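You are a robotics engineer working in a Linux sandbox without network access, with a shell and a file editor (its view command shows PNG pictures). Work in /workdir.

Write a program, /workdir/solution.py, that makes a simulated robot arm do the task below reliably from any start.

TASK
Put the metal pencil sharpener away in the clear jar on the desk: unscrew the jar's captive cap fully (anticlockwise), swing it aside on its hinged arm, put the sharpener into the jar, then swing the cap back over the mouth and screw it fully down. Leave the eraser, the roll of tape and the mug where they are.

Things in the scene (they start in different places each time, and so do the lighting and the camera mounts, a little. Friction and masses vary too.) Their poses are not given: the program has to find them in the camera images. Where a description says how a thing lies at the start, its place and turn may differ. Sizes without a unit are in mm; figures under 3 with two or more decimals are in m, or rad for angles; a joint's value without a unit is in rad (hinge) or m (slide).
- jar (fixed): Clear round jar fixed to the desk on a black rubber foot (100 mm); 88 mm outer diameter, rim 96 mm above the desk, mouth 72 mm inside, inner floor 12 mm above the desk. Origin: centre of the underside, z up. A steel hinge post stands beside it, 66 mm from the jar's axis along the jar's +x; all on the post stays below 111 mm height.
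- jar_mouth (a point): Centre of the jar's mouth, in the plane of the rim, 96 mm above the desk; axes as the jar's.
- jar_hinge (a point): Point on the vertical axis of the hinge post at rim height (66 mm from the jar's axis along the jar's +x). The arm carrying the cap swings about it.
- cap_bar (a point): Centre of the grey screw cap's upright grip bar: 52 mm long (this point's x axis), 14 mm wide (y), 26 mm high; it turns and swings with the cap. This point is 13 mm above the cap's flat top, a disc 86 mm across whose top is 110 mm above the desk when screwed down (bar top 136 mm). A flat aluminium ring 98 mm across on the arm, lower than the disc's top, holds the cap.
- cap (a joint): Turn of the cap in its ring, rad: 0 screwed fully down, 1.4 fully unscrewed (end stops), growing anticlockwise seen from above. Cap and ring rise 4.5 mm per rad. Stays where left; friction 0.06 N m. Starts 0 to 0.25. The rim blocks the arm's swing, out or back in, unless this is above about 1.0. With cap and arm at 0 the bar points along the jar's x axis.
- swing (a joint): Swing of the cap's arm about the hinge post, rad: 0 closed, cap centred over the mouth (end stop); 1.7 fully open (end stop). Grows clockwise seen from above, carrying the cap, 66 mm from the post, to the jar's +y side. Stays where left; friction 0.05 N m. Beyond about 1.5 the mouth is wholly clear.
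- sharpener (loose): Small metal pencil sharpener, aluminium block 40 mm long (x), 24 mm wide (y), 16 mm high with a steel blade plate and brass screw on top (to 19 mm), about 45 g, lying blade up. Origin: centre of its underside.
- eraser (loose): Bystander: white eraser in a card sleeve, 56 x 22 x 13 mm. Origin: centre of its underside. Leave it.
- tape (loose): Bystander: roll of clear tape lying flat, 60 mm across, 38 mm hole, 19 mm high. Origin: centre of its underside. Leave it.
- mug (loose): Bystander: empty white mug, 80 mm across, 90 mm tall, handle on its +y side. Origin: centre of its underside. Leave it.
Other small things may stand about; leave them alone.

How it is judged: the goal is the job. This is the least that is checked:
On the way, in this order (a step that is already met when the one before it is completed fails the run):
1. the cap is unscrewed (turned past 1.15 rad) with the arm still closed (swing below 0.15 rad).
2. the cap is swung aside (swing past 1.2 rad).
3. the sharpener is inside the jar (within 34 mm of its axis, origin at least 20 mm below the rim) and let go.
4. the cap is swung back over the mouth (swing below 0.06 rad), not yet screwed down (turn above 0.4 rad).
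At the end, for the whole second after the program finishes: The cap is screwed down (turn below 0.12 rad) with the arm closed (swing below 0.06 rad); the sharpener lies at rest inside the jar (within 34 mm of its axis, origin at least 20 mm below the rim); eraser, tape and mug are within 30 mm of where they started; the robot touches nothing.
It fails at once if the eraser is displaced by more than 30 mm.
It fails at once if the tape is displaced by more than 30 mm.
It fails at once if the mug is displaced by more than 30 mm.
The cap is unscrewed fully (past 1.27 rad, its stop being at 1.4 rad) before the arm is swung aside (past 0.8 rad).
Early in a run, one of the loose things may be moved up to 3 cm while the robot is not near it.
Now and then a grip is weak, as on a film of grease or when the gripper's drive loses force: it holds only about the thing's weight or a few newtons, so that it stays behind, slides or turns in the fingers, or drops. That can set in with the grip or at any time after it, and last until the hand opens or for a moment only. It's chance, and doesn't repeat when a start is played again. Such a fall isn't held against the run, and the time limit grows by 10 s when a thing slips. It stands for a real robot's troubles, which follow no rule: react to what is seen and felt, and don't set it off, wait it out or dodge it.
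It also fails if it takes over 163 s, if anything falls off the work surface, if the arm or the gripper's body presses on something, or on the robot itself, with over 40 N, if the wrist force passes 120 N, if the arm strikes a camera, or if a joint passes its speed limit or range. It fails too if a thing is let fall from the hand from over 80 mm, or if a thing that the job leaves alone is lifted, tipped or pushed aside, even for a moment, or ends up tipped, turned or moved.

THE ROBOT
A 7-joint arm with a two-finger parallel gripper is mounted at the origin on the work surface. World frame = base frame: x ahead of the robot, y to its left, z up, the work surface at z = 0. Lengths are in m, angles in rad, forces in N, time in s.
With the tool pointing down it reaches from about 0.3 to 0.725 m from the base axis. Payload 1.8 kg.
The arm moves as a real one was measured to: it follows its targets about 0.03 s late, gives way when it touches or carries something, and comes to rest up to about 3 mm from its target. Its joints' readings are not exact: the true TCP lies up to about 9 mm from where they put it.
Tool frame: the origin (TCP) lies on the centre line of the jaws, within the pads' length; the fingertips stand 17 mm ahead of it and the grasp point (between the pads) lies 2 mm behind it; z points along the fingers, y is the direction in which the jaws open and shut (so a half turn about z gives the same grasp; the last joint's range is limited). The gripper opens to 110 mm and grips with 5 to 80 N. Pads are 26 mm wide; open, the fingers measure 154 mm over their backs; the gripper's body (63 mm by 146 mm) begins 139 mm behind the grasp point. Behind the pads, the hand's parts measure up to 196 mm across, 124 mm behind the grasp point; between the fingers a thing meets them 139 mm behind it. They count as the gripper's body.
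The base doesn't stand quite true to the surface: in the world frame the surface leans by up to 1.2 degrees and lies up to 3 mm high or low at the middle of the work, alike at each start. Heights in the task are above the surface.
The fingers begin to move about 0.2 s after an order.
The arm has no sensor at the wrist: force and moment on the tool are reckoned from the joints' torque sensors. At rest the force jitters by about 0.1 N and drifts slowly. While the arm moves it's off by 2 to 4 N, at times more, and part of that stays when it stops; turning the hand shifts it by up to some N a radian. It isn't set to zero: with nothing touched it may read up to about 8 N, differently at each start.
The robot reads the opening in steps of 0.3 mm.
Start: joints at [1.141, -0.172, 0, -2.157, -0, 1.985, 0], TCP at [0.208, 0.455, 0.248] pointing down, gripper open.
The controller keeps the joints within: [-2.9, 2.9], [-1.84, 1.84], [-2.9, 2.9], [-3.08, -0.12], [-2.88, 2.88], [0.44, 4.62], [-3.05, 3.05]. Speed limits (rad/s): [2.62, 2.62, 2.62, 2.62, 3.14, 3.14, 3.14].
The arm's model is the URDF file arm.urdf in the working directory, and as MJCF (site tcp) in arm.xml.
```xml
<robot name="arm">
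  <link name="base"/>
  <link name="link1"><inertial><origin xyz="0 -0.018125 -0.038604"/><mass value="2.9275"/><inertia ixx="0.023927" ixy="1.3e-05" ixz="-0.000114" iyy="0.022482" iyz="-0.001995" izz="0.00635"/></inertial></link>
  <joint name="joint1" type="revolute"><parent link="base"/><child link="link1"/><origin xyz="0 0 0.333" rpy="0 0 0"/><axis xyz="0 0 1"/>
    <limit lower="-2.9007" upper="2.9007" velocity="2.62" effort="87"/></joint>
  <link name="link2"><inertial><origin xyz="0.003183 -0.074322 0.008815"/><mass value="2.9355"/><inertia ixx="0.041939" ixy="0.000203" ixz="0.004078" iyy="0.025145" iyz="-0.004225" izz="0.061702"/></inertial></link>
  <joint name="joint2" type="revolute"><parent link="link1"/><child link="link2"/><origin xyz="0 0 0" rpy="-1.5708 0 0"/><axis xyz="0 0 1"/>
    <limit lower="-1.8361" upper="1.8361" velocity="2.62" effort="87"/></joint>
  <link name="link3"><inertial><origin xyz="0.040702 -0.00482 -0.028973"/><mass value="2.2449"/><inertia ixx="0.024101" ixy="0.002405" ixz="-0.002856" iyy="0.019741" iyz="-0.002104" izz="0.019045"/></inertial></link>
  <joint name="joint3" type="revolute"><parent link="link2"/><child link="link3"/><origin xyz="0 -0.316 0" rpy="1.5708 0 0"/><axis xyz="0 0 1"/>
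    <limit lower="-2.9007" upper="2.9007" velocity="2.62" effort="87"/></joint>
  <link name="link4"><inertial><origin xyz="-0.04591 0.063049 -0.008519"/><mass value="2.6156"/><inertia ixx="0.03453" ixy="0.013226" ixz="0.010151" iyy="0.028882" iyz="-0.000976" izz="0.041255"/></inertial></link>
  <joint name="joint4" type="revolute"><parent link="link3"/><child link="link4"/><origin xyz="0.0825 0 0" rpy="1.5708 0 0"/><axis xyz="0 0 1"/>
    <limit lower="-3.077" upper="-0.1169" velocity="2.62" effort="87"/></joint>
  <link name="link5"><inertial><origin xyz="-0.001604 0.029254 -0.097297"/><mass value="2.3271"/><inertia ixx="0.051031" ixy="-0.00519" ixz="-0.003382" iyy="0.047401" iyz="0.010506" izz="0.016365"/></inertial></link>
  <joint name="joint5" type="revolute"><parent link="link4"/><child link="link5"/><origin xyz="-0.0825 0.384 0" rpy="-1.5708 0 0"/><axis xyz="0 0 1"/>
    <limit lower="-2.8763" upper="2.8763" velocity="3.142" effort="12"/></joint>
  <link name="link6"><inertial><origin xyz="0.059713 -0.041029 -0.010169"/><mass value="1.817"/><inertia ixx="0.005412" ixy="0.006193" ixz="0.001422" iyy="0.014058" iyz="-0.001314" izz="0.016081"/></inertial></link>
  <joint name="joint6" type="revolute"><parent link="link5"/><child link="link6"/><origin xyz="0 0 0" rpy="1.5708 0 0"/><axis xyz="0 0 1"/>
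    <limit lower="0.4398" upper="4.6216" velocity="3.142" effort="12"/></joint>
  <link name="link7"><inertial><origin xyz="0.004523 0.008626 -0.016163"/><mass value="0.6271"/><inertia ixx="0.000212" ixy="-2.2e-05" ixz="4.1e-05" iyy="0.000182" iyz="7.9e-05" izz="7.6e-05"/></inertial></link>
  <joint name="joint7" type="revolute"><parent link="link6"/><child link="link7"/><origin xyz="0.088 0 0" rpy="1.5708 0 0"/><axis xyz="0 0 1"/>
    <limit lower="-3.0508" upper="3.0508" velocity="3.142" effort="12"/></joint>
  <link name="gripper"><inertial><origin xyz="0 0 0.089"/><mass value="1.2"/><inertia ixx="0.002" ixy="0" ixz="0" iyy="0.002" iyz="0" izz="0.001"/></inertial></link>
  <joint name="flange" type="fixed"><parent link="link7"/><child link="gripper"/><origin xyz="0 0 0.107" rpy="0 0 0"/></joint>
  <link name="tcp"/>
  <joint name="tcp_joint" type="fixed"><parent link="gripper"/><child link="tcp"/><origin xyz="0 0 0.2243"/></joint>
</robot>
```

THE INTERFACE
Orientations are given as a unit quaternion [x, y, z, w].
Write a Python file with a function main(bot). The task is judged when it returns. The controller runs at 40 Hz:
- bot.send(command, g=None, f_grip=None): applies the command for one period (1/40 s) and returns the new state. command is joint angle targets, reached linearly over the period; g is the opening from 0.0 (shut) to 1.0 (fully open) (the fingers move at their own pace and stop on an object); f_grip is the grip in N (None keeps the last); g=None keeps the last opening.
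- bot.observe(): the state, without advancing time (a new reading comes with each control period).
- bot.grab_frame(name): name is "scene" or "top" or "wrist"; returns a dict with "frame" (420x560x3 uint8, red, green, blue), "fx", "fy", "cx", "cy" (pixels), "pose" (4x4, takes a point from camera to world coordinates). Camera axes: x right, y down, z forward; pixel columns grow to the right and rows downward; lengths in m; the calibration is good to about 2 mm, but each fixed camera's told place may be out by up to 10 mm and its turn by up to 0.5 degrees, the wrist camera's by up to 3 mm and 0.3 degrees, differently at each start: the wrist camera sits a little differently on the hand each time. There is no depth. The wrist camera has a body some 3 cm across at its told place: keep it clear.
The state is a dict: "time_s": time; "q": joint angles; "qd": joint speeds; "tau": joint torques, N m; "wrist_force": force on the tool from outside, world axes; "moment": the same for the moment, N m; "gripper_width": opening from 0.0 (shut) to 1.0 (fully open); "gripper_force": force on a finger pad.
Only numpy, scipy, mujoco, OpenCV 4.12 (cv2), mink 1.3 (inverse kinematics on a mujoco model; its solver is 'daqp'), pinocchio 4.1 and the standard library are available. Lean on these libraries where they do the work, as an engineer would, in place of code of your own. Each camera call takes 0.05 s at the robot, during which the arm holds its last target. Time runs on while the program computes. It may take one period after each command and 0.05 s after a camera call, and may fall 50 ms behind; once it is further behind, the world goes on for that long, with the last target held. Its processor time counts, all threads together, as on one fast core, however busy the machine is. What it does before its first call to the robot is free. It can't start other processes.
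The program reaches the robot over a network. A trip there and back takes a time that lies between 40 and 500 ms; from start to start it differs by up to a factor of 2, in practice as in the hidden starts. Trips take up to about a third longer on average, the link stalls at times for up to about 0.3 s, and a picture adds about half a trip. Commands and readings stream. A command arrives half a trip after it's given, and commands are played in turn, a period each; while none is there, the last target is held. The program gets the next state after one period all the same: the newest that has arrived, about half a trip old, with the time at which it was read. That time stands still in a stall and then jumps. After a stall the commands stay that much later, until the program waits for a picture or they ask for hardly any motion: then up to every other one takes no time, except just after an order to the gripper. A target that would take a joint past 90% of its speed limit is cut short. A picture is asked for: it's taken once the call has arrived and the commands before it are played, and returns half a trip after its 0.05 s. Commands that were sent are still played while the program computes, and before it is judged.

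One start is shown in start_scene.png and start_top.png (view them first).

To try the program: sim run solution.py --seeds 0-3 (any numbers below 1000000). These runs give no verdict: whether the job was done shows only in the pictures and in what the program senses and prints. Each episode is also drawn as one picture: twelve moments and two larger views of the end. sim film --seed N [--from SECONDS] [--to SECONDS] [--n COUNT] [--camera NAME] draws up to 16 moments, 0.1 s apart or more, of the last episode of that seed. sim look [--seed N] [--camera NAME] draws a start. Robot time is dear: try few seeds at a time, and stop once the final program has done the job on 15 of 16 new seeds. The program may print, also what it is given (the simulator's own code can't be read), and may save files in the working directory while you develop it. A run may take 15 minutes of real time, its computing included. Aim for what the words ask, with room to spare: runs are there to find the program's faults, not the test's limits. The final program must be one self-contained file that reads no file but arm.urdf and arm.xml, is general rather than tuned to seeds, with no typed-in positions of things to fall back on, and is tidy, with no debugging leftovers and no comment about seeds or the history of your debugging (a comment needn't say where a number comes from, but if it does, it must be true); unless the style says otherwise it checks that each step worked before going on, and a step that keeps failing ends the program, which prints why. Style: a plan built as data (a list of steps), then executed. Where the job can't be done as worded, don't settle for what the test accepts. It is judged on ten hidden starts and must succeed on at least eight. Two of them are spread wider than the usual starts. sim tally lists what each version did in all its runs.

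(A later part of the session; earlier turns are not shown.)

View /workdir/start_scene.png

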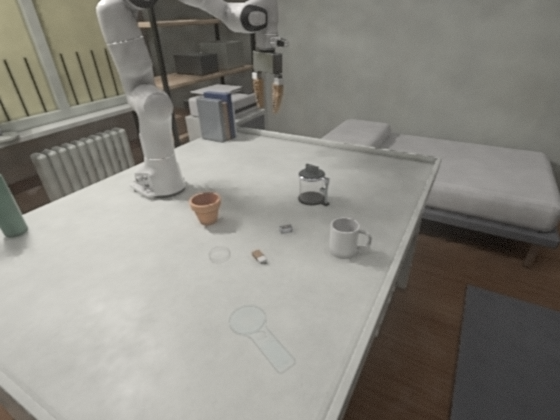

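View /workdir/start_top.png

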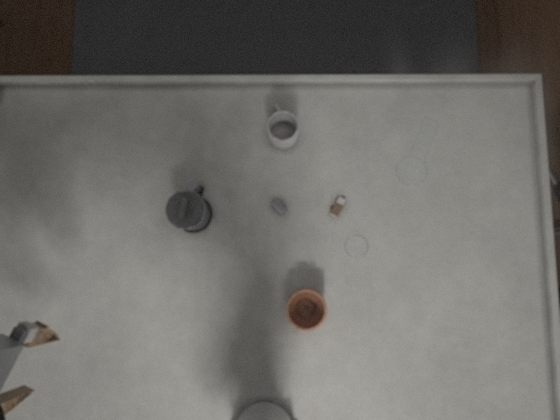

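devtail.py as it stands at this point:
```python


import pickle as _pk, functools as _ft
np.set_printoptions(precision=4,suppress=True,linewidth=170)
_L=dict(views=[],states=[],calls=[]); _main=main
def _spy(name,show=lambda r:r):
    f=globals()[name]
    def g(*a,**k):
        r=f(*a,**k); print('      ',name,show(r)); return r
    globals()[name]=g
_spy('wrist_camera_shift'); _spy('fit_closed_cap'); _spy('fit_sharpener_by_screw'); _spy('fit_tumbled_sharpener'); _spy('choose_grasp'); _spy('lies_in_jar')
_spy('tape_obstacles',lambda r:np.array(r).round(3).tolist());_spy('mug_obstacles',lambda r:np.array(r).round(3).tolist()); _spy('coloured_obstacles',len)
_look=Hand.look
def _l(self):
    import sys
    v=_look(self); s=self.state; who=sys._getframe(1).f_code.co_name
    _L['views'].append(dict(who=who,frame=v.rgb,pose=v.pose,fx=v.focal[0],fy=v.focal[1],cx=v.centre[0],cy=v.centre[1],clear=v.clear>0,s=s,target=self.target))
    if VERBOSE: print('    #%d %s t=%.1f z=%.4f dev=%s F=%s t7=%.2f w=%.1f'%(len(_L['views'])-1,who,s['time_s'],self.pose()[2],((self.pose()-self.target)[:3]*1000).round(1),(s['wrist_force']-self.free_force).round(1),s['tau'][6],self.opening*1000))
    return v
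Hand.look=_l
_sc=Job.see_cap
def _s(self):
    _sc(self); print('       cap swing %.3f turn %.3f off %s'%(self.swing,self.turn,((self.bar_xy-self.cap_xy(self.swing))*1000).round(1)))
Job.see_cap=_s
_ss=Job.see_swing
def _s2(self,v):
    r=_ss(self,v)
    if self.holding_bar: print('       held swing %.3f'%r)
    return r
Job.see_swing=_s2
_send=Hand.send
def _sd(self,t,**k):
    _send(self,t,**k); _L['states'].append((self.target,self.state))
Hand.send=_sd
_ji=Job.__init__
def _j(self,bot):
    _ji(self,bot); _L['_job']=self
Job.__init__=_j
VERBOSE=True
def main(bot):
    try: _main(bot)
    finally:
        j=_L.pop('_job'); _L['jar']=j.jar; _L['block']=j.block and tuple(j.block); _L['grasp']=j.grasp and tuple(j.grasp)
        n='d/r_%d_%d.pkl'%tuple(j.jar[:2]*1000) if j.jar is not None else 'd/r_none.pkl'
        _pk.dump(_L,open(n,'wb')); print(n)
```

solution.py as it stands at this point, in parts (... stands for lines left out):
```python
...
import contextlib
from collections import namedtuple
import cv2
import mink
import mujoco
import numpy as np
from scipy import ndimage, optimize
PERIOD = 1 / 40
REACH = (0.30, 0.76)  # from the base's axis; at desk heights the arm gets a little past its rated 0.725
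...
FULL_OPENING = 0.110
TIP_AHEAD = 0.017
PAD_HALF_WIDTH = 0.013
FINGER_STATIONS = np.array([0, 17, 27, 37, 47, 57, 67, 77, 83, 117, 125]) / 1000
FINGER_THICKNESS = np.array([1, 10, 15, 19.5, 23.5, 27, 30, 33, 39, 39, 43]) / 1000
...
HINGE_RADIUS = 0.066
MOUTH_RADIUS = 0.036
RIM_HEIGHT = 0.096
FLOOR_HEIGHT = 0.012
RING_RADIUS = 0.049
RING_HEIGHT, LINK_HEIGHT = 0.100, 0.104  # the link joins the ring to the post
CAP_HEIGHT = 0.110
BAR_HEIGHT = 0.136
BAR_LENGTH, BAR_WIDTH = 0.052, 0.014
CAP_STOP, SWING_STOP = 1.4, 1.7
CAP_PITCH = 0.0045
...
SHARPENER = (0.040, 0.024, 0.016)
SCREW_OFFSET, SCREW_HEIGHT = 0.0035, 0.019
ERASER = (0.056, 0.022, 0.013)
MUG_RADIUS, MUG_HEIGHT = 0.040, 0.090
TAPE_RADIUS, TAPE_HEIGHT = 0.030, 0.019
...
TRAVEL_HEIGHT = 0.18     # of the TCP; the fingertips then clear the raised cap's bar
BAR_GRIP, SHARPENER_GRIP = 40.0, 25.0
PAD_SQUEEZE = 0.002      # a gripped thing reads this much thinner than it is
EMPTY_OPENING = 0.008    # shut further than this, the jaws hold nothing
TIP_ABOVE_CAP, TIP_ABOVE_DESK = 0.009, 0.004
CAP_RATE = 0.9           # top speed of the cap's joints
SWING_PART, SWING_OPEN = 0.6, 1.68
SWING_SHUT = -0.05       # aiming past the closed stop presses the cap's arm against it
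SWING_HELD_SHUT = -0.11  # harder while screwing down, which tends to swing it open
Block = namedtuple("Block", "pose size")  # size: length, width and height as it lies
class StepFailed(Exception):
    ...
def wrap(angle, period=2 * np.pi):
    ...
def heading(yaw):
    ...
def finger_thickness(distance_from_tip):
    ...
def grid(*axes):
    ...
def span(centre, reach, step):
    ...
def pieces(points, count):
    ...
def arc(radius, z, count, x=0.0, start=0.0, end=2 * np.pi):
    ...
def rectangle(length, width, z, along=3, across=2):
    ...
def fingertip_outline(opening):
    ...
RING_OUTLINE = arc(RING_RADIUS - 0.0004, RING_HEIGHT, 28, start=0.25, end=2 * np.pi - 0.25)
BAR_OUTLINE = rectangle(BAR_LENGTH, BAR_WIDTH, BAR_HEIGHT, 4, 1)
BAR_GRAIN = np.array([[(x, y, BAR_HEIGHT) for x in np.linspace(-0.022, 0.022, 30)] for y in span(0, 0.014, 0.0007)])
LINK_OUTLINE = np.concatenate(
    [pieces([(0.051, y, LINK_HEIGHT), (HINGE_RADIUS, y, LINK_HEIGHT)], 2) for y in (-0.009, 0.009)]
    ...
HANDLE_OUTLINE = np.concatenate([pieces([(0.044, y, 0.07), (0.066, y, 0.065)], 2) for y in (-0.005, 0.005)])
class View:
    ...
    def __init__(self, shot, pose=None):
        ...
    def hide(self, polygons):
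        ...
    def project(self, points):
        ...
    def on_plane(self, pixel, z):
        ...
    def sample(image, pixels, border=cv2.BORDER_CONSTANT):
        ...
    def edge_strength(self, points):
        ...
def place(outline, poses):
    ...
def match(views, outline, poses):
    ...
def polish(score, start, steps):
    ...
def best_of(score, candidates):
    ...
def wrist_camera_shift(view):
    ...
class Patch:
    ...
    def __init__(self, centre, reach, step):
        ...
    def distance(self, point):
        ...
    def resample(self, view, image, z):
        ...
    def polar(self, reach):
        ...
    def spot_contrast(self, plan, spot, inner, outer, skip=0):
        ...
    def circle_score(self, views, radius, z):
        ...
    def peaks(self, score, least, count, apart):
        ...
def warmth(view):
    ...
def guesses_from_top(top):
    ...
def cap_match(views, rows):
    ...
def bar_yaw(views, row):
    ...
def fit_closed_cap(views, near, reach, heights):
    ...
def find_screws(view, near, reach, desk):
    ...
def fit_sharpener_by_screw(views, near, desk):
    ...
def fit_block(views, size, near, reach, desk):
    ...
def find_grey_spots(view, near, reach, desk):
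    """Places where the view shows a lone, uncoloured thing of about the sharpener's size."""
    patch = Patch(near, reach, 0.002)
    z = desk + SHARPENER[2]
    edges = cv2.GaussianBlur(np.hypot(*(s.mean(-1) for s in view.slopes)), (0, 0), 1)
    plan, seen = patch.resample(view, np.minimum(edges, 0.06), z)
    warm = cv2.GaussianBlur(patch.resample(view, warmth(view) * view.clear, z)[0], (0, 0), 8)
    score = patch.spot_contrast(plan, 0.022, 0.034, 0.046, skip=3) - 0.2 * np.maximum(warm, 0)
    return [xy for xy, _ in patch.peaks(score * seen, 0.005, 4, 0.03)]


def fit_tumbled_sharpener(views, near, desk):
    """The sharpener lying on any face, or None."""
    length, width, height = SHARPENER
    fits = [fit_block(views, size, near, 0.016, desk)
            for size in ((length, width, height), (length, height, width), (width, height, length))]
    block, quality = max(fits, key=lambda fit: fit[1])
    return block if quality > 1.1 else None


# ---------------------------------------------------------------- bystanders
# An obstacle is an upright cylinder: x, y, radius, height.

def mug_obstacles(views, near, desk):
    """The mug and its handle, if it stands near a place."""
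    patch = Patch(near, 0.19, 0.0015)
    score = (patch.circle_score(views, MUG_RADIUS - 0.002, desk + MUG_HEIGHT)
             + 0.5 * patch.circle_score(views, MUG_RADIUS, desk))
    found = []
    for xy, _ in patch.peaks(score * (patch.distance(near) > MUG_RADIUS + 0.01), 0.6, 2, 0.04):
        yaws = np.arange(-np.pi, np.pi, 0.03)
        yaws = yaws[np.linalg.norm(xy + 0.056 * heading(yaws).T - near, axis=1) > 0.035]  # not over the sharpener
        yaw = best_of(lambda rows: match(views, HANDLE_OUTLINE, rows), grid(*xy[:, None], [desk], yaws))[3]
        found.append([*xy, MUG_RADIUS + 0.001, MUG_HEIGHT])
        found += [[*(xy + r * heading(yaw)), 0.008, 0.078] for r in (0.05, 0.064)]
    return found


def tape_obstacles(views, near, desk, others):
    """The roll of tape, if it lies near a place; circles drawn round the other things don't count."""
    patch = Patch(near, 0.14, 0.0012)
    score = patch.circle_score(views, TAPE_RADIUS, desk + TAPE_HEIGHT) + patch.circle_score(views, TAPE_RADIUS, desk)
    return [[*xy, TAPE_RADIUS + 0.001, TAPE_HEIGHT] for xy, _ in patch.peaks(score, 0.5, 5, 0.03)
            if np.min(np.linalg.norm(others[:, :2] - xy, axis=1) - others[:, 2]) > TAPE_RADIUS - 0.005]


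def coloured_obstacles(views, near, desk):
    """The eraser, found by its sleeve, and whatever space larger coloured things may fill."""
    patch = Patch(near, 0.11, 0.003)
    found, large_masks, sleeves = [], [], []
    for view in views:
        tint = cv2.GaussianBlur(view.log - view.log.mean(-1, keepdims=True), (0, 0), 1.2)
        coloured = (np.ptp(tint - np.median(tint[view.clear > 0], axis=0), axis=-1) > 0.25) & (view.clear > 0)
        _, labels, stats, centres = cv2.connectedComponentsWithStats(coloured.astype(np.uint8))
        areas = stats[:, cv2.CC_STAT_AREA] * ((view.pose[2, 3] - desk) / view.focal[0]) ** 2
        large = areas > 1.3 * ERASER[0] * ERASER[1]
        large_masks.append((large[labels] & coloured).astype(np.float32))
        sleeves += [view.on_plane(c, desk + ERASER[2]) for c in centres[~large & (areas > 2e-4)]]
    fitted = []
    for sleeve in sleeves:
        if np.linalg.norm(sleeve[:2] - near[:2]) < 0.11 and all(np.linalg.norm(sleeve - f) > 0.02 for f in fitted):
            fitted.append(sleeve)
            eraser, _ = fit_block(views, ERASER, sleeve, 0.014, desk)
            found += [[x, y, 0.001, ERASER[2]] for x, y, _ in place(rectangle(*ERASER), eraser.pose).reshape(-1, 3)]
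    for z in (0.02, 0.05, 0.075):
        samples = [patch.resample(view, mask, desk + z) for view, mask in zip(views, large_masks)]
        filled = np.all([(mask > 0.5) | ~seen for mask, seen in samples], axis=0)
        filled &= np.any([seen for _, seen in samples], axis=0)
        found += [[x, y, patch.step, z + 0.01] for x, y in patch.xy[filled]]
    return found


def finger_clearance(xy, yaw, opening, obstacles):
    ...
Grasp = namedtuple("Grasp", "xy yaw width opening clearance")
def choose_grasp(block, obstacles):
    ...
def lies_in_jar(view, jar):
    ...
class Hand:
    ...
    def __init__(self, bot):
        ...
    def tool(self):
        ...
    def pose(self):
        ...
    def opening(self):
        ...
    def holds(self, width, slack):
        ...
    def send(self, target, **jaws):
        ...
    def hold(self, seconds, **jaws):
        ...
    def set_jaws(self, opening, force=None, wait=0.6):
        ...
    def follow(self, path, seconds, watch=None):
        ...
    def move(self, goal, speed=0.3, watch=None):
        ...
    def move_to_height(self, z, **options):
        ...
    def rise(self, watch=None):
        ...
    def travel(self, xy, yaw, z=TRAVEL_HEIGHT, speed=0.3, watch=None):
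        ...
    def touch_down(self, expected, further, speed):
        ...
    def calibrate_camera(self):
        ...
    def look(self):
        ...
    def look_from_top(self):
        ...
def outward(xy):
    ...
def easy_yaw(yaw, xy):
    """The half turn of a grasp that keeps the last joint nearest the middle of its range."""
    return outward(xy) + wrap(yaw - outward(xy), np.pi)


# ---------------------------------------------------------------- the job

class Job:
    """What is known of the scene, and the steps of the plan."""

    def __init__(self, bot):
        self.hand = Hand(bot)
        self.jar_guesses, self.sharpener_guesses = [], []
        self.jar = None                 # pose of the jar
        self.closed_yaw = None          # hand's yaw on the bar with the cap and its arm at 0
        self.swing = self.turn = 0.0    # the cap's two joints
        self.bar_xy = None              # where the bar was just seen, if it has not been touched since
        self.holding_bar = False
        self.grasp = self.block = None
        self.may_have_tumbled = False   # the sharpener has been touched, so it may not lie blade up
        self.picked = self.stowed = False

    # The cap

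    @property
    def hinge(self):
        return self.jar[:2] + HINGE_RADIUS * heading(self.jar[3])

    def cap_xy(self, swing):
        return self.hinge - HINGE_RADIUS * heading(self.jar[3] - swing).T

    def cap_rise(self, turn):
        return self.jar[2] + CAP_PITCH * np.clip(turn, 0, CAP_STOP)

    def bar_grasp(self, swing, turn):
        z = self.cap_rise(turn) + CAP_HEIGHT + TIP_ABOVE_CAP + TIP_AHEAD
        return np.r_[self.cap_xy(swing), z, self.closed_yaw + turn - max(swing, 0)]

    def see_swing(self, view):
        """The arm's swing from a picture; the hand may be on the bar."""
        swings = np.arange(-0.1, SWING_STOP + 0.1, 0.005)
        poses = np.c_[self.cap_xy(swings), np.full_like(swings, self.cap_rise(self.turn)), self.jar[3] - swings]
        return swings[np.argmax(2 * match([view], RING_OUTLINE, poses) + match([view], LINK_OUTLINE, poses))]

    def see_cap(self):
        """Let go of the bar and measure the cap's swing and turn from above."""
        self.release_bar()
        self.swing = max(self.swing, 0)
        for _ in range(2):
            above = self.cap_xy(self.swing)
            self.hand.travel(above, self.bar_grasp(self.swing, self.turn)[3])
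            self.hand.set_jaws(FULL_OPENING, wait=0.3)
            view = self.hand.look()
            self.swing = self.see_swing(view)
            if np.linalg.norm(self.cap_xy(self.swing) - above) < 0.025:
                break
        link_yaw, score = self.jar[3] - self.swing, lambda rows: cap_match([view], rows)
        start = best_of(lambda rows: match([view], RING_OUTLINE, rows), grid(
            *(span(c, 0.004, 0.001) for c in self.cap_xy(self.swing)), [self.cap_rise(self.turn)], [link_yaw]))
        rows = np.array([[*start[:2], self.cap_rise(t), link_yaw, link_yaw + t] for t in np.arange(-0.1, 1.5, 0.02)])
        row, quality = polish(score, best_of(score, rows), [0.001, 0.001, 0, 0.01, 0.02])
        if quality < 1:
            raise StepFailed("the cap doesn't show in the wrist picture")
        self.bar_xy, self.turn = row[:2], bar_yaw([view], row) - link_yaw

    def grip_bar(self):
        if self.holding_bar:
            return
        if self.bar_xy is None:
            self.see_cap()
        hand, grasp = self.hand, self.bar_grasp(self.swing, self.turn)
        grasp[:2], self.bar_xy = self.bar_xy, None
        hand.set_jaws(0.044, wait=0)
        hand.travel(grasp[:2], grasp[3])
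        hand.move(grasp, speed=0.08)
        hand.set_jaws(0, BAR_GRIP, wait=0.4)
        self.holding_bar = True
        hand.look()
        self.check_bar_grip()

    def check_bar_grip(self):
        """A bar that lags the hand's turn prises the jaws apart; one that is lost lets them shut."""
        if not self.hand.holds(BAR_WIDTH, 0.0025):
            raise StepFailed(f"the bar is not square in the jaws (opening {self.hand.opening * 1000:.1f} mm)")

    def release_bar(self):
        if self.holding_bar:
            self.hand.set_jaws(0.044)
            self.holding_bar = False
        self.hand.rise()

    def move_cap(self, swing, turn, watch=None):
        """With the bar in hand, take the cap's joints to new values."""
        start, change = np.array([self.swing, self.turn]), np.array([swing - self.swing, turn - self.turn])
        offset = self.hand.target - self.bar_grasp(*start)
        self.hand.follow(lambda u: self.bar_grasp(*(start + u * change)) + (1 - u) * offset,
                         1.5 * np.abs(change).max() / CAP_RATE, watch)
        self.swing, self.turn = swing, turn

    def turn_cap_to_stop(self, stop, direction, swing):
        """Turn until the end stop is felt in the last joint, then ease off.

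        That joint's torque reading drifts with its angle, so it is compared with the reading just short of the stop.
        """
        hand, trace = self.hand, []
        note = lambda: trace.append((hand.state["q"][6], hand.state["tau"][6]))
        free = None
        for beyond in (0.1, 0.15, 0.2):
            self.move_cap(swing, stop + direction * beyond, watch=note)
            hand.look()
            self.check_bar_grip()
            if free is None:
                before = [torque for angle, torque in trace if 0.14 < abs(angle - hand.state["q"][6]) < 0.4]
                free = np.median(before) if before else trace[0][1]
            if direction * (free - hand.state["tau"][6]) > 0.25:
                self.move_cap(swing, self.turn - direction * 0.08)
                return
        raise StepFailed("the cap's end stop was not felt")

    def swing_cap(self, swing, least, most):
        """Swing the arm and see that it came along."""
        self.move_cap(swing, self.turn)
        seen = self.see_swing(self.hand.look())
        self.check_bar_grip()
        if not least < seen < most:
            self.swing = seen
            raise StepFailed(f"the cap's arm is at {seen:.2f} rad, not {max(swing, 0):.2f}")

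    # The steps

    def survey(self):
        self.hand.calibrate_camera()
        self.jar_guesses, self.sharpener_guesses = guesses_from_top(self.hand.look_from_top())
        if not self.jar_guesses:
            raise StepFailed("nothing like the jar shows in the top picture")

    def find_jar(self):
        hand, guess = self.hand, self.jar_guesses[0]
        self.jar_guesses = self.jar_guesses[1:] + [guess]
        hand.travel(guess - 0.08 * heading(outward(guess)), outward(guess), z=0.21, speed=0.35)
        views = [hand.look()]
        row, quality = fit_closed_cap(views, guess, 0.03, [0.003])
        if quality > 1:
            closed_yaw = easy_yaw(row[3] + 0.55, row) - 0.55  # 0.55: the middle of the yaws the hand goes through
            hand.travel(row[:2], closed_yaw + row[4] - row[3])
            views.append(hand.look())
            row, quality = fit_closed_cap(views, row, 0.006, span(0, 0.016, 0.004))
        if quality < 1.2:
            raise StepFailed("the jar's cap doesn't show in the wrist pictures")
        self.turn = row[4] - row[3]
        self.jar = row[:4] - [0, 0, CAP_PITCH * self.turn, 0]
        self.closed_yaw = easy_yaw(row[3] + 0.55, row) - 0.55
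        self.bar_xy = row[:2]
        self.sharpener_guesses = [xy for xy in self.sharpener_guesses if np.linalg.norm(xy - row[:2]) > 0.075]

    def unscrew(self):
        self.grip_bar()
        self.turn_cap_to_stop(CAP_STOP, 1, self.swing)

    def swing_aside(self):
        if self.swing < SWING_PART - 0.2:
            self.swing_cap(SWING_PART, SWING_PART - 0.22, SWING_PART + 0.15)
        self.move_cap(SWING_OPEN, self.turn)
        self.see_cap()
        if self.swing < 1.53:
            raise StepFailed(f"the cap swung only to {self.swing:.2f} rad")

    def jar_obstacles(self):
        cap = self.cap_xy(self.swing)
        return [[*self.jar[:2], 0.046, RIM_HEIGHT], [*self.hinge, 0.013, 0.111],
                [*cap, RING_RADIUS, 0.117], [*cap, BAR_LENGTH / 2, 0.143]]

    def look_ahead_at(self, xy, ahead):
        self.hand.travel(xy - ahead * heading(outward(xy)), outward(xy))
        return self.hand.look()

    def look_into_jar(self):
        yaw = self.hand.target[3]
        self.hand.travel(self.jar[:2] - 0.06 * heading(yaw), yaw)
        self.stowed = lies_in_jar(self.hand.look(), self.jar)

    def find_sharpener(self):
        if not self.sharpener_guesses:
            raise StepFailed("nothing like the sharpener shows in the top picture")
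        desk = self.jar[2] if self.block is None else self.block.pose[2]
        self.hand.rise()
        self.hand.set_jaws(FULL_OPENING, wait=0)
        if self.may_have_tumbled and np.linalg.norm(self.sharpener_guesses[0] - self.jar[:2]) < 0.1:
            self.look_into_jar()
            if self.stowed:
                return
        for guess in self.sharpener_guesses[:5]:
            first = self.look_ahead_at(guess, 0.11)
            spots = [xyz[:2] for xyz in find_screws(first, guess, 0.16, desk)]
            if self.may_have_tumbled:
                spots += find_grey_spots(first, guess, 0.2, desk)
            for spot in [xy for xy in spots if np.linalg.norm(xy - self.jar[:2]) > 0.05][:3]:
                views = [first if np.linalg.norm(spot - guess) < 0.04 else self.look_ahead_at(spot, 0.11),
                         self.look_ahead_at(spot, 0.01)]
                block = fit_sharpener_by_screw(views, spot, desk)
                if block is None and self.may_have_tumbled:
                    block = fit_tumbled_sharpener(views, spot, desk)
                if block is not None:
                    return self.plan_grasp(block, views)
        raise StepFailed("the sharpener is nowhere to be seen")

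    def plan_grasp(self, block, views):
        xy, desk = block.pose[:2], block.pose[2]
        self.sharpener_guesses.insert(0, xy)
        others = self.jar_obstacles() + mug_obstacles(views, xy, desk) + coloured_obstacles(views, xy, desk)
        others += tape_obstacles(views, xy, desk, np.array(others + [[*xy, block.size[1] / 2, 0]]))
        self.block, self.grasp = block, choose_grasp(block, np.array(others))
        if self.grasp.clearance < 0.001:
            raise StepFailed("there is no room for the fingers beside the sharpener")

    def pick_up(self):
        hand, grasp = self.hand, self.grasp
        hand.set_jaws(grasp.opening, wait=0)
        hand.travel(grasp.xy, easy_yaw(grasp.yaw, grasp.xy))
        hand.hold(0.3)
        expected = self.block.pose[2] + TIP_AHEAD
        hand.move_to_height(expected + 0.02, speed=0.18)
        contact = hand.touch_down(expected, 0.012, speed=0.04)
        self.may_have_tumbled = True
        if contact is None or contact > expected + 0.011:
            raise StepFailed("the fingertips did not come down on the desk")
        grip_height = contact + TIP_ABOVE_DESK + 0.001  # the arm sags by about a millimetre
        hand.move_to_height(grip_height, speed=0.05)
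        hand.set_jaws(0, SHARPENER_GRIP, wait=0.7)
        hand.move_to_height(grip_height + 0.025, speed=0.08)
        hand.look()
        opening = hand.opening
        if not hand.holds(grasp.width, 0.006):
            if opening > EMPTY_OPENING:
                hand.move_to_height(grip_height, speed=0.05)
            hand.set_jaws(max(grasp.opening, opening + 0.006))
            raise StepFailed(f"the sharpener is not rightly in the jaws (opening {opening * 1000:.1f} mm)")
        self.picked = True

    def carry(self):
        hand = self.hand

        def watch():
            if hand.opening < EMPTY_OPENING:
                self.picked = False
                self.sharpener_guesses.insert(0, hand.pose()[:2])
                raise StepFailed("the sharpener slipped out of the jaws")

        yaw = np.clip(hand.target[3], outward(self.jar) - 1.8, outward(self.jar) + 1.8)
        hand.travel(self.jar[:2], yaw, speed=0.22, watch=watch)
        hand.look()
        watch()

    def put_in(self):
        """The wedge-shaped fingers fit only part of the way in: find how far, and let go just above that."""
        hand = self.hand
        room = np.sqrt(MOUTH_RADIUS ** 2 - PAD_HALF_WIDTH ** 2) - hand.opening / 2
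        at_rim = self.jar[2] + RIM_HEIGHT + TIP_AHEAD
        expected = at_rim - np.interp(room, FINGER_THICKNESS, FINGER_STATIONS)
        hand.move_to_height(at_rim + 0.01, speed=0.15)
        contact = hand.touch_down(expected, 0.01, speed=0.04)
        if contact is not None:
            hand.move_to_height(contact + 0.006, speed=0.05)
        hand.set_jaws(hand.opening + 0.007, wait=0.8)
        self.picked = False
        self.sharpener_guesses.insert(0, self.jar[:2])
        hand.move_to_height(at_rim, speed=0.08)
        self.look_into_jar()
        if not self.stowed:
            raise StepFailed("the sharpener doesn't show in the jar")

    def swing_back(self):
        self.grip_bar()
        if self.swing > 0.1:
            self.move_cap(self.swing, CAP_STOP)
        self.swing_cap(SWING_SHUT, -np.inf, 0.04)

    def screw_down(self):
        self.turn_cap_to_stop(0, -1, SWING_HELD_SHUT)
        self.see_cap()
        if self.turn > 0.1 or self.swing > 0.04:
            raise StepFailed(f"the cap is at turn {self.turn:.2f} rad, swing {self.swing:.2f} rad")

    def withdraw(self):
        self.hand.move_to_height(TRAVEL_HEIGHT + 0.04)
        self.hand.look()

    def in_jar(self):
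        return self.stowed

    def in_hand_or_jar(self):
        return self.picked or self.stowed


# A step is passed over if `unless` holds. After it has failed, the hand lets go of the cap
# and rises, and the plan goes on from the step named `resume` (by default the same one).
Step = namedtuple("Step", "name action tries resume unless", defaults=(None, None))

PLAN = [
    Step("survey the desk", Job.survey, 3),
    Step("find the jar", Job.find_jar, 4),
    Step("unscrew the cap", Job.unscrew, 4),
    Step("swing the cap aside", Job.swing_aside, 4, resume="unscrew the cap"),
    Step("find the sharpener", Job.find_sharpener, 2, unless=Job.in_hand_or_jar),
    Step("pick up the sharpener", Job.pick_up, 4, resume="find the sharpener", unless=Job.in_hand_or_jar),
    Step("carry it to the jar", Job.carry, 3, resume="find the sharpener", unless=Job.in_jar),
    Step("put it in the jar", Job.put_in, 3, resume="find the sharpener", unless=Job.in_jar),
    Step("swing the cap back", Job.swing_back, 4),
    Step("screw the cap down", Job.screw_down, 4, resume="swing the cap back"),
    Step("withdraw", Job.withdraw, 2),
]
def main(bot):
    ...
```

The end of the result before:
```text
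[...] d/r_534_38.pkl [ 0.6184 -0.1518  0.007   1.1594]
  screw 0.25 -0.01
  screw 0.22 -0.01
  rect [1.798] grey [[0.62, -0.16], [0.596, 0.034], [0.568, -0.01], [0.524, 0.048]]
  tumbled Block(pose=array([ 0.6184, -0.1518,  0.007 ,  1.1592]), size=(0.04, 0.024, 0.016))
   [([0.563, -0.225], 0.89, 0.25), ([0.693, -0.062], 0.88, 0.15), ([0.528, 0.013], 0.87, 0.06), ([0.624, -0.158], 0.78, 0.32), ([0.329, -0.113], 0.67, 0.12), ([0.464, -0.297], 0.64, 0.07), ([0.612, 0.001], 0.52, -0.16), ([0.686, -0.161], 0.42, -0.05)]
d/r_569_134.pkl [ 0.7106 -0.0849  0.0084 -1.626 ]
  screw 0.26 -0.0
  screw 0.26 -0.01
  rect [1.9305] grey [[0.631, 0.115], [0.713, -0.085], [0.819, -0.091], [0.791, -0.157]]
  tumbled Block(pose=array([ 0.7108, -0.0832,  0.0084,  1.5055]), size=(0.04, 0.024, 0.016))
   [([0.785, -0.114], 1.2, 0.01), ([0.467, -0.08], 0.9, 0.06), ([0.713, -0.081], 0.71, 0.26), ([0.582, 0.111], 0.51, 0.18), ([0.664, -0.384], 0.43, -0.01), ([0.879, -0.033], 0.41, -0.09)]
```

```bash
cd /workdir; python - <<'E'
exec(open('ed.py').read())
rep("""    return block if quality > 1.1 else None
""","""    patch = Patch(block.pose, 0.024, 0.002)
    warm = patch.resample(views[-1], warmth(views[-1]) * views[-1].clear, desk + ERASER[2])[0]
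    is_eraser = (warm > 0.2).sum() * patch.step ** 2 > 1.2e-4
    return block if quality > 1.35 and not is_eraser else None
""")
rep("""    return [xy for xy, _ in patch.peaks(score * seen, 0.005, 4, 0.03)]""","""    spots = [xy for xy, _ in patch.peaks(score * seen, 0.005, 4, 0.03)]
    return sorted(spots, key=lambda xy: np.linalg.norm(xy - near))""")
rep("of about the sharpener's size.\"\"\"\n    patch = Patch(near, reach, 0.002)","of about the sharpener's size, nearest first.\"\"\"\n    patch = Patch(near, reach, 0.002)")
rep('''def mug_obstacles(views, near, desk):
    """The mug and its handle, if it stands near a place."""''','''def mug_obstacles(views, near, desk, jar):
    """The mug and its handle, if it stands near a place."""''')
rep("    for xy, _ in patch.peaks(score * (patch.distance(near) > MUG_RADIUS + 0.01), 0.6, 2, 0.04):","    free = (patch.distance(near) > MUG_RADIUS + 0.01) & (patch.distance(jar) > 2 * MUG_RADIUS)\n    for xy, _ in patch.peaks(score * free, 0.6, 2, 0.04):")
between("def tape_obstacles","def coloured_obstacles",'''def tape_candidates(views, near, desk, others):
    """Faint circles near a place that may be the roll of tape, as (obstacle, score); none overlaps the others."""
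    patch = Patch(near, 0.14, 0.0012)
    score = patch.circle_score(views, TAPE_RADIUS, desk + TAPE_HEIGHT) + patch.circle_score(views, TAPE_RADIUS, desk)
    return [([*xy, TAPE_RADIUS + 0.001, TAPE_HEIGHT], peak) for xy, peak in patch.peaks(score, 0.45, 6, 0.03)
            if np.min(np.linalg.norm(others[:, :2] - xy, axis=1) - others[:, 2]) > TAPE_RADIUS - 0.005]


''')
between("        others = self.jar_obstacles() +","        if self.grasp.clearance","""        others = self.jar_obstacles() + mug_obstacles(views, xy, desk, self.jar) + coloured_obstacles(views, xy, desk)
        tapes = tape_candidates(views, xy, desk, np.array(others + [[*xy, block.size[1] / 2, 0]]))
        self.block, self.grasp = block, choose_grasp(block, np.array(others + [tape for tape, _ in tapes]))
        if self.grasp.clearance < 0.002:  # the faintest circles are mostly shadows
            self.grasp = choose_grasp(block, np.array(others + [tape for tape, score in tapes if score > 0.62]))
""")
between("    def look_ahead_at","    def look_into_jar",'''    def look_ahead_at(self, xy, ahead):
        """A picture with a place on the desk ahead of the fingers, and the jar's solid parts masked."""
        self.hand.travel(xy - ahead * heading(outward(xy)), outward(xy))
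        view = self.hand.look()
        desk = self.jar[2]
        parts = [(self.jar, 0.052, 0, FLOOR_HEIGHT), (self.hinge, 0.014, 0, 0.111),
                 (self.cap_xy(self.swing), RING_RADIUS + 0.004, RIM_HEIGHT, BAR_HEIGHT)]
        view.hide([np.concatenate([arc(radius, z, 3).reshape(-1, 3) for z in heights]) + [*centre[:2], desk]
                   for centre, radius, *heights in parts])
        return view

''')
rep("""        raise StepFailed("the sharpener is nowhere""","""        self.may_have_tumbled = True
        raise StepFailed("the sharpener is nowhere""")
rep("# the sharpener has been touched, so it may not lie blade up","# if so, the sharpener is looked for without its screw as well")
rep("""    Step("find the sharpener", Job.find_sharpener, 2,""","""    Step("find the sharpener", Job.find_sharpener, 3,""")
save()
d=open('devtail.py').read().replace("_spy('tape_obstacles',lambda r:np.array(r).round(3).tolist())","_spy('tape_candidates',lambda r:[(np.round(a[:2],3).tolist(),round(float(b),2)) for a,b in r])"); open('devtail.py','w').write(d)
E
cat > inj1.py <<'E'

_carry=Job.carry; _inj=dict(n=0)
def _c(self):
    if _inj['n']==0:
        _inj['n']=1; h=self.hand; orig=h.bot; start=h.target.copy(); frac=0.15+0.7*((self.jar[0]*1e4)%1); cnt=[0]
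        class B:
            def __getattr__(s,k): return getattr(orig,k)
            def send(s,q,**k):
                if np.linalg.norm(h.target[:2]-start[:2])>frac*np.linalg.norm(self.jar[:2]-start[:2]):
                    cnt[0]+=1
                    if cnt[0]==1: k['g']=(h.opening+0.005)/FULL_OPENING; print('INJECT drop',h.target)
                    if cnt[0]==10: k['g']=0
                return orig.send(q,**k)
        h.bot=B()
    _carry(self)
PLAN[6]=PLAN[6]._replace(action=_c)
E
cat solution.py devtail.py inj1.py > inj.py; rm d/r_*; sim run inj.py --seeds 100-102 | grep -v "find_jar t\|withdraw t\|fit_closed\|grip_bar\|swing_cap t\|see_cap t\|turn_cap"
```

```text
seed 100: ran (58.21 s, 1.45 s of it while the program computed)
  peaks (forces smoothed over 0.04 s; joint_speed as a share of its limit): {'wrist_N': 9.15, 'joint_speed': 0.57}
  printed:
           wrist_camera_shift (array([ 0.0017,  0.0001, -0.003 ]), np.float64(2.2681028842926025))
       0.0 s  done: survey the desk
       7.7 s  done: find the jar
      14.4 s  done: unscrew the cap
           held swing 0.550
           cap swing 1.615 turn 1.349 off [ 0.2 -0.3]
      21.4 s  done: swing the cap aside
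        #6 look_ahead_at t=24.9 z=0.1796 dev=[-0.6  1.1 -0.4] F=[-2.8  2.7 -0.4] t7=0.14 w=110.1
        #7 look_ahead_at t=26.6 z=0.1792 dev=[-0.8  0.8 -0.8] F=[-1.8  2.8  1. ] t7=0.14 w=110.1
           fit_sharpener_by_screw Block(pose=array([ 0.4344, -0.3428,  0.0044, -1.9777]), size=(0.04, 0.024, 0.016))
           mug_obstacles []
           coloured_obstacles 0
           tape_candidates []
           choose_grasp Grasp(xy=array([ 0.4344, -0.3428]), yaw=np.float64(-1.9777218148679545), width=0.024, opening=np.float64(0.04), clearance=np.float64(0.34514080592995827))
      26.6 s  done: find the sharpener
        #8 touch_down t=31.9 z=0.0209 dev=[-0.3 -0.   4.4] F=[-1.3  6.2  9.9] t7=-0.05 w=40.0
        #9 pick_up t=34.7 z=0.0504 dev=[-0.1 -0.1 -0.4] F=[-0.1  4.3  0.2] t7=-0.02 w=21.7
      34.7 s  done: pick up the sharpener
    INJECT drop [ 0.4378 -0.2151  0.18   -1.8708]
      38.0 s  failed: carry it to the jar: the sharpener slipped out of the jaws
        #10 look_ahead_at t=40.7 z=0.1795 dev=[-0.2 -0.6 -0.5] F=[-0.9  1.3 -0.4] t7=0.06 w=110.1
        #11 look_ahead_at t=42.6 z=0.1792 dev=[-1.4 -0.7 -0.8] F=[-2.3  1.9  1.9] t7=0.04 w=110.1
        #12 look_ahead_at t=45.5 z=0.1795 dev=[-1.2 -0.8 -0.5] F=[-2.4  0.8  1.3] t7=0.07 w=110.1
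           fit_sharpener_by_screw Block(pose=array([ 0.3977, -0.0958,  0.0032,  0.0827]), size=(0.04, 0.024, 0.016))
           mug_obstacles [[0.306, -0.118, 0.041, 0.09], [0.356, -0.125, 0.008, 0.078], [0.37, -0.127, 0.008, 0.078]]
           coloured_obstacles 2110
           tape_candidates [([0.392, -0.049], 0.71)]
           choose_grasp Grasp(xy=array([ 0.3979, -0.0978]), yaw=np.float64(0.08270980100342261), width=0.024, opening=np.float64(0.036000000000000004), clearance=np.float64(-0.010864294397614927))
           choose_grasp Grasp(xy=array([ 0.3979, -0.0978]), yaw=np.float64(0.08270980100342261), width=0.024, opening=np.float64(0.036000000000000004), clearance=np.float64(-0.010864294397614927))
      45.5 s  failed: find the sharpener: there is no room for the fingers beside the sharpener
        #13 look_ahead_at t=47.8 z=0.1796 dev=[ 0.1  0.  -0.4] F=[-2.3  1.5  2. ] t7=0.12 w=110.1
        #14 look_ahead_at t=49.7 z=0.1795 dev=[-1.3 -0.6 -0.5] F=[-1.4  1.8  1.5] t7=-0.01 w=110.1
           fit_sharpener_by_screw Block(pose=array([ 0.3976, -0.0958,  0.0041,  0.091 ]), size=(0.04, 0.024, 0.016))
           mug_obstacles [[0.305, -0.117, 0.041, 0.09], [0.354, -0.127, 0.008, 0.078], [0.367, -0.13, 0.008, 0.078]]
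           coloured_obstacles 2119
           tape_candidates [([0.392, -0.049], 0.68)]
           choose_grasp Grasp(xy=array([ 0.3978, -0.0978]), yaw=np.float64(0.09099370269252563), width=0.024, opening=np.float64(0.036000000000000004), clearance=np.float64(-0.01084840892946239))
           choose_grasp Grasp(xy=array([ 0.3978, -0.0978]), yaw=np.float64(0.09099370269252563), width=0.024, opening=np.float64(0.036000000000000004), clearance=np.float64(-0.01084840892946239))
      49.7 s  failed: find the sharpener: there is no room for the fingers beside the sharpener
        #15 look_ahead_at t=53.1 z=0.1796 dev=[-0.4  0.3 -0.4] F=[-2.9  1.   0.9] t7=0.16 w=110.1
        #16 look_ahead_at t=56.3 z=0.1794 dev=[-1.1 -0.5 -0.6] F=[-3.3  0.4  1.7] t7=-0.00 w=110.1
           fit_sharpener_by_screw Block(pose=array([ 0.3976, -0.0955,  0.0039,  0.1177]), size=(0.04, 0.024, 0.016))
           mug_obstacles [[0.303, -0.115, 0.041, 0.09], [0.352, -0.126, 0.008, 0.078], [0.365, -0.13, 0.008, 0.078]]
           coloured_obstacles 2115
           tape_candidates [([0.392, -0.05], 0.69)]
           choose_grasp Grasp(xy=array([ 0.3978, -0.0975]), yaw=np.float64(0.11770526259834782), width=0.024, opening=np.float64(0.036000000000000004), clearance=np.float64(-0.012010918319495825))
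           choose_grasp Grasp(xy=array([ 0.3978, -0.0975]), yaw=np.float64(0.11770526259834782), width=0.024, opening=np.float64(0.036000000000000004), clearance=np.float64(-0.012010918319495825))
      56.3 s  failed: find the sharpener: there is no room for the fingers beside the sharpener
    Giving up: could not find the sharpener in 3 tries: there is no room for the fingers beside the sharpener
    d/r_445_79.pkl
seed 101: ran (64.69 s, 0.49 s of it while the program computed)
  peaks (forces smoothed over 0.04 s; joint_speed as a share of its limit): {'wrist_N': 15.01, 'joint_speed': 0.55}
  printed:
           wrist_camera_shift (array([ 0.0005, -0.0015,  0.0011]), np.float64(2.549710750579834))
       0.0 s  done: survey the desk
       8.1 s  done: find the jar
      15.5 s  done: unscrew the cap
           held swing 0.515
           cap swing 1.610 turn 1.342 off [0.6 2.3]
      22.8 s  done: swing the cap aside
        #6 look_ahead_at t=26.9 z=0.1787 dev=[ 0.3 -0.3 -1.3] F=[2.1 0.5 0.1] t7=-0.38 w=110.1
        #7 look_ahead_at t=29.3 z=0.1794 dev=[-0.9  0.5 -0.6] F=[ 2.3 -0.1 -0.7] t7=-0.54 w=110.1
        #8 look_ahead_at t=32.5 z=0.1793 dev=[-0.8 -0.3 -0.7] F=[ 1.6  1.1 -0.3] t7=-0.33 w=110.1
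           fit_sharpener_by_screw Block(pose=array([ 0.5251, -0.0702,  0.0031,  0.5708]), size=(0.04, 0.024, 0.016))
           mug_obstacles []
           coloured_obstacles 60
           tape_candidates [([0.397, -0.079], 0.72)]
           choose_grasp Grasp(xy=array([ 0.5251, -0.0702]), yaw=np.float64(0.5708467202842638), width=0.024, opening=np.float64(0.04), clearance=np.float64(0.0325895190050494))
      32.5 s  done: find the sharpener
        #9 touch_down t=37.1 z=0.0219 dev=[-0.8  0.2  6.8] F=[-3.4  2.4 15.9] t7=-0.87 w=40.0
        #10 pick_up t=40.1 z=0.0512 dev=[-1.3  0.2 -0.7] F=[ 1.4 -0.1 -0.8] t7=-1.35 w=21.7
      40.1 s  done: pick up the sharpener
    INJECT drop [0.5023 0.0509 0.18   0.5708]
        #11 carry t=43.9 z=0.1794 dev=[-0.8 -1.  -0.6] F=[1.3 1.2 0. ] t7=-1.19 w=0.5
      43.9 s  failed: carry it to the jar: the sharpener slipped out of the jaws
        #12 look_into_jar t=45.7 z=0.1795 dev=[ 0.1 -0.5 -0.5] F=[-0.2  1.7 -1.9] t7=-0.74 w=110.1
           lies_in_jar True
      45.7 s  done: find the sharpener
           held swing 0.005
      53.5 s  done: swing the cap back
           cap swing 0.015 turn 0.007 off [ 0.3 -0.3]
      60.9 s  done: screw the cap down
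      62.8 s  done: withdraw
    d/r_489_118.pkl
seed 102: ran (87.81 s, 0.68 s of it while the program computed)
  peaks (forces smoothed over 0.04 s; joint_speed as a share of its limit): {'wrist_N': 16.51, 'joint_speed': 0.57}
  printed:
           wrist_camera_shift (array([-0.002 , -0.0008, -0.0033]), np.float64(2.627680540084839))
       0.0 s  done: survey the desk
       6.2 s  done: find the jar
      13.4 s  done: unscrew the cap
           held swing 0.535
           cap swing 1.615 turn 1.375 off [-0.2  0.6]
      20.6 s  done: swing the cap aside
        #6 look_ahead_at t=24.7 z=0.1792 dev=[ 0.8  0.2 -0.8] F=[ 1.1  0.5 -0.2] t7=0.03 w=110.1
        #7 look_ahead_at t=27.9 z=0.1793 dev=[-0.7  0.3 -0.7] F=[ 0.5  0.1 -0.7] t7=0.08 w=110.1
           fit_sharpener_by_screw Block(pose=array([ 0.4411, -0.2203,  0.0026, -1.764 ]), size=(0.04, 0.024, 0.016))
           mug_obstacles [[0.314, -0.118, 0.041, 0.09], [0.349, -0.153, 0.008, 0.078], [0.359, -0.163, 0.008, 0.078]]
           coloured_obstacles 357
           tape_candidates [([0.496, -0.105], 1.26), ([0.389, -0.104], 0.76)]
           choose_grasp Grasp(xy=array([ 0.4411, -0.2203]), yaw=np.float64(-1.763957866663637), width=0.024, opening=np.float64(0.04), clearance=np.float64(0.03827958689350881))
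      27.9 s  done: find the sharpener
        #8 touch_down t=33.2 z=0.0202 dev=[-0.2 -0.1  5.6] F=[-3.7  0.9 12.6] t7=0.11 w=40.0
        #9 pick_up t=36.4 z=0.0497 dev=[-0.8  0.3 -0.5] F=[ 1.  -0.6  0. ] t7=0.14 w=21.7
      36.4 s  done: pick up the sharpener
    INJECT drop [ 0.4588 -0.105   0.18   -1.6618]
      39.6 s  failed: carry it to the jar: the sharpener slipped out of the jaws
        #10 look_ahead_at t=42.5 z=0.1796 dev=[-0.4 -0.8 -0.4] F=[ 2.5  0.6 -0.1] t7=-0.11 w=110.1
        #11 look_ahead_at t=44.3 z=0.1795 dev=[-0.2 -0.8 -0.5] F=[ 1.5  1.  -0.2] t7=0.03 w=110.1
        #12 look_ahead_at t=46.2 z=0.1794 dev=[-1.1 -0.8 -0.6] F=[-0.3  0.2 -0.5] t7=0.02 w=110.1
           fit_sharpener_by_screw Block(pose=array([ 0.4009, -0.0352,  0.0015, -2.2151]), size=(0.04, 0.024, 0.016))
           mug_obstacles [[0.303, -0.103, 0.041, 0.09], [0.339, -0.067, 0.008, 0.078], [0.348, -0.057, 0.008, 0.078]]
           coloured_obstacles 1787
           tape_candidates [([0.499, -0.105], 1.25), ([0.367, -0.171], 0.51)]
           choose_grasp Grasp(xy=array([ 0.4009, -0.0352]), yaw=np.float64(-2.2151365843445907), width=0.024, opening=np.float64(0.04), clearance=np.float64(0.028140306306795197))
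      46.2 s  done: find the sharpener
        #13 touch_down t=51.2 z=0.0188 dev=[-0.6  0.3  5.3] F=[-4.2  1.1 16.6] t7=-0.09 w=40.0
        #14 pick_up t=54.1 z=0.0483 dev=[-1.5  0.3 -0.5] F=[1.  1.1 1. ] t7=-0.12 w=21.7
      54.1 s  done: pick up the sharpener
        #15 carry t=58.6 z=0.1787 dev=[-0.  -0.8 -1.3] F=[ 0.5  0.7 -0.9] t7=-0.00 w=21.7
      58.6 s  done: carry it to the jar
        #16 touch_down t=62.7 z=0.0710 dev=[-2.4 -0.1  3.4] F=[-2.4  0.1  6.7] t7=0.01 w=21.7
        #17 look_into_jar t=66.9 z=0.1795 dev=[-0.1  0.1 -0.5] F=[-0.2  0.1  0.9] t7=0.01 w=28.6
           lies_in_jar True
      66.9 s  done: put it in the jar
           held swing -0.045
      75.4 s  done: swing the cap back
           cap swing 0.000 turn -0.001 off [-0.3 -0.1]
      82.9 s  done: screw the cap down
      86.0 s  done: withdraw
    d/r_513_249.pkl
seed 100 drawn, picture: /workdir/pics/film_17_100.png
seed 101 drawn, picture: /workdir/pics/film_17_101.png
seed 102 drawn, picture: /workdir/pics/film_17_102.png
3 run
```

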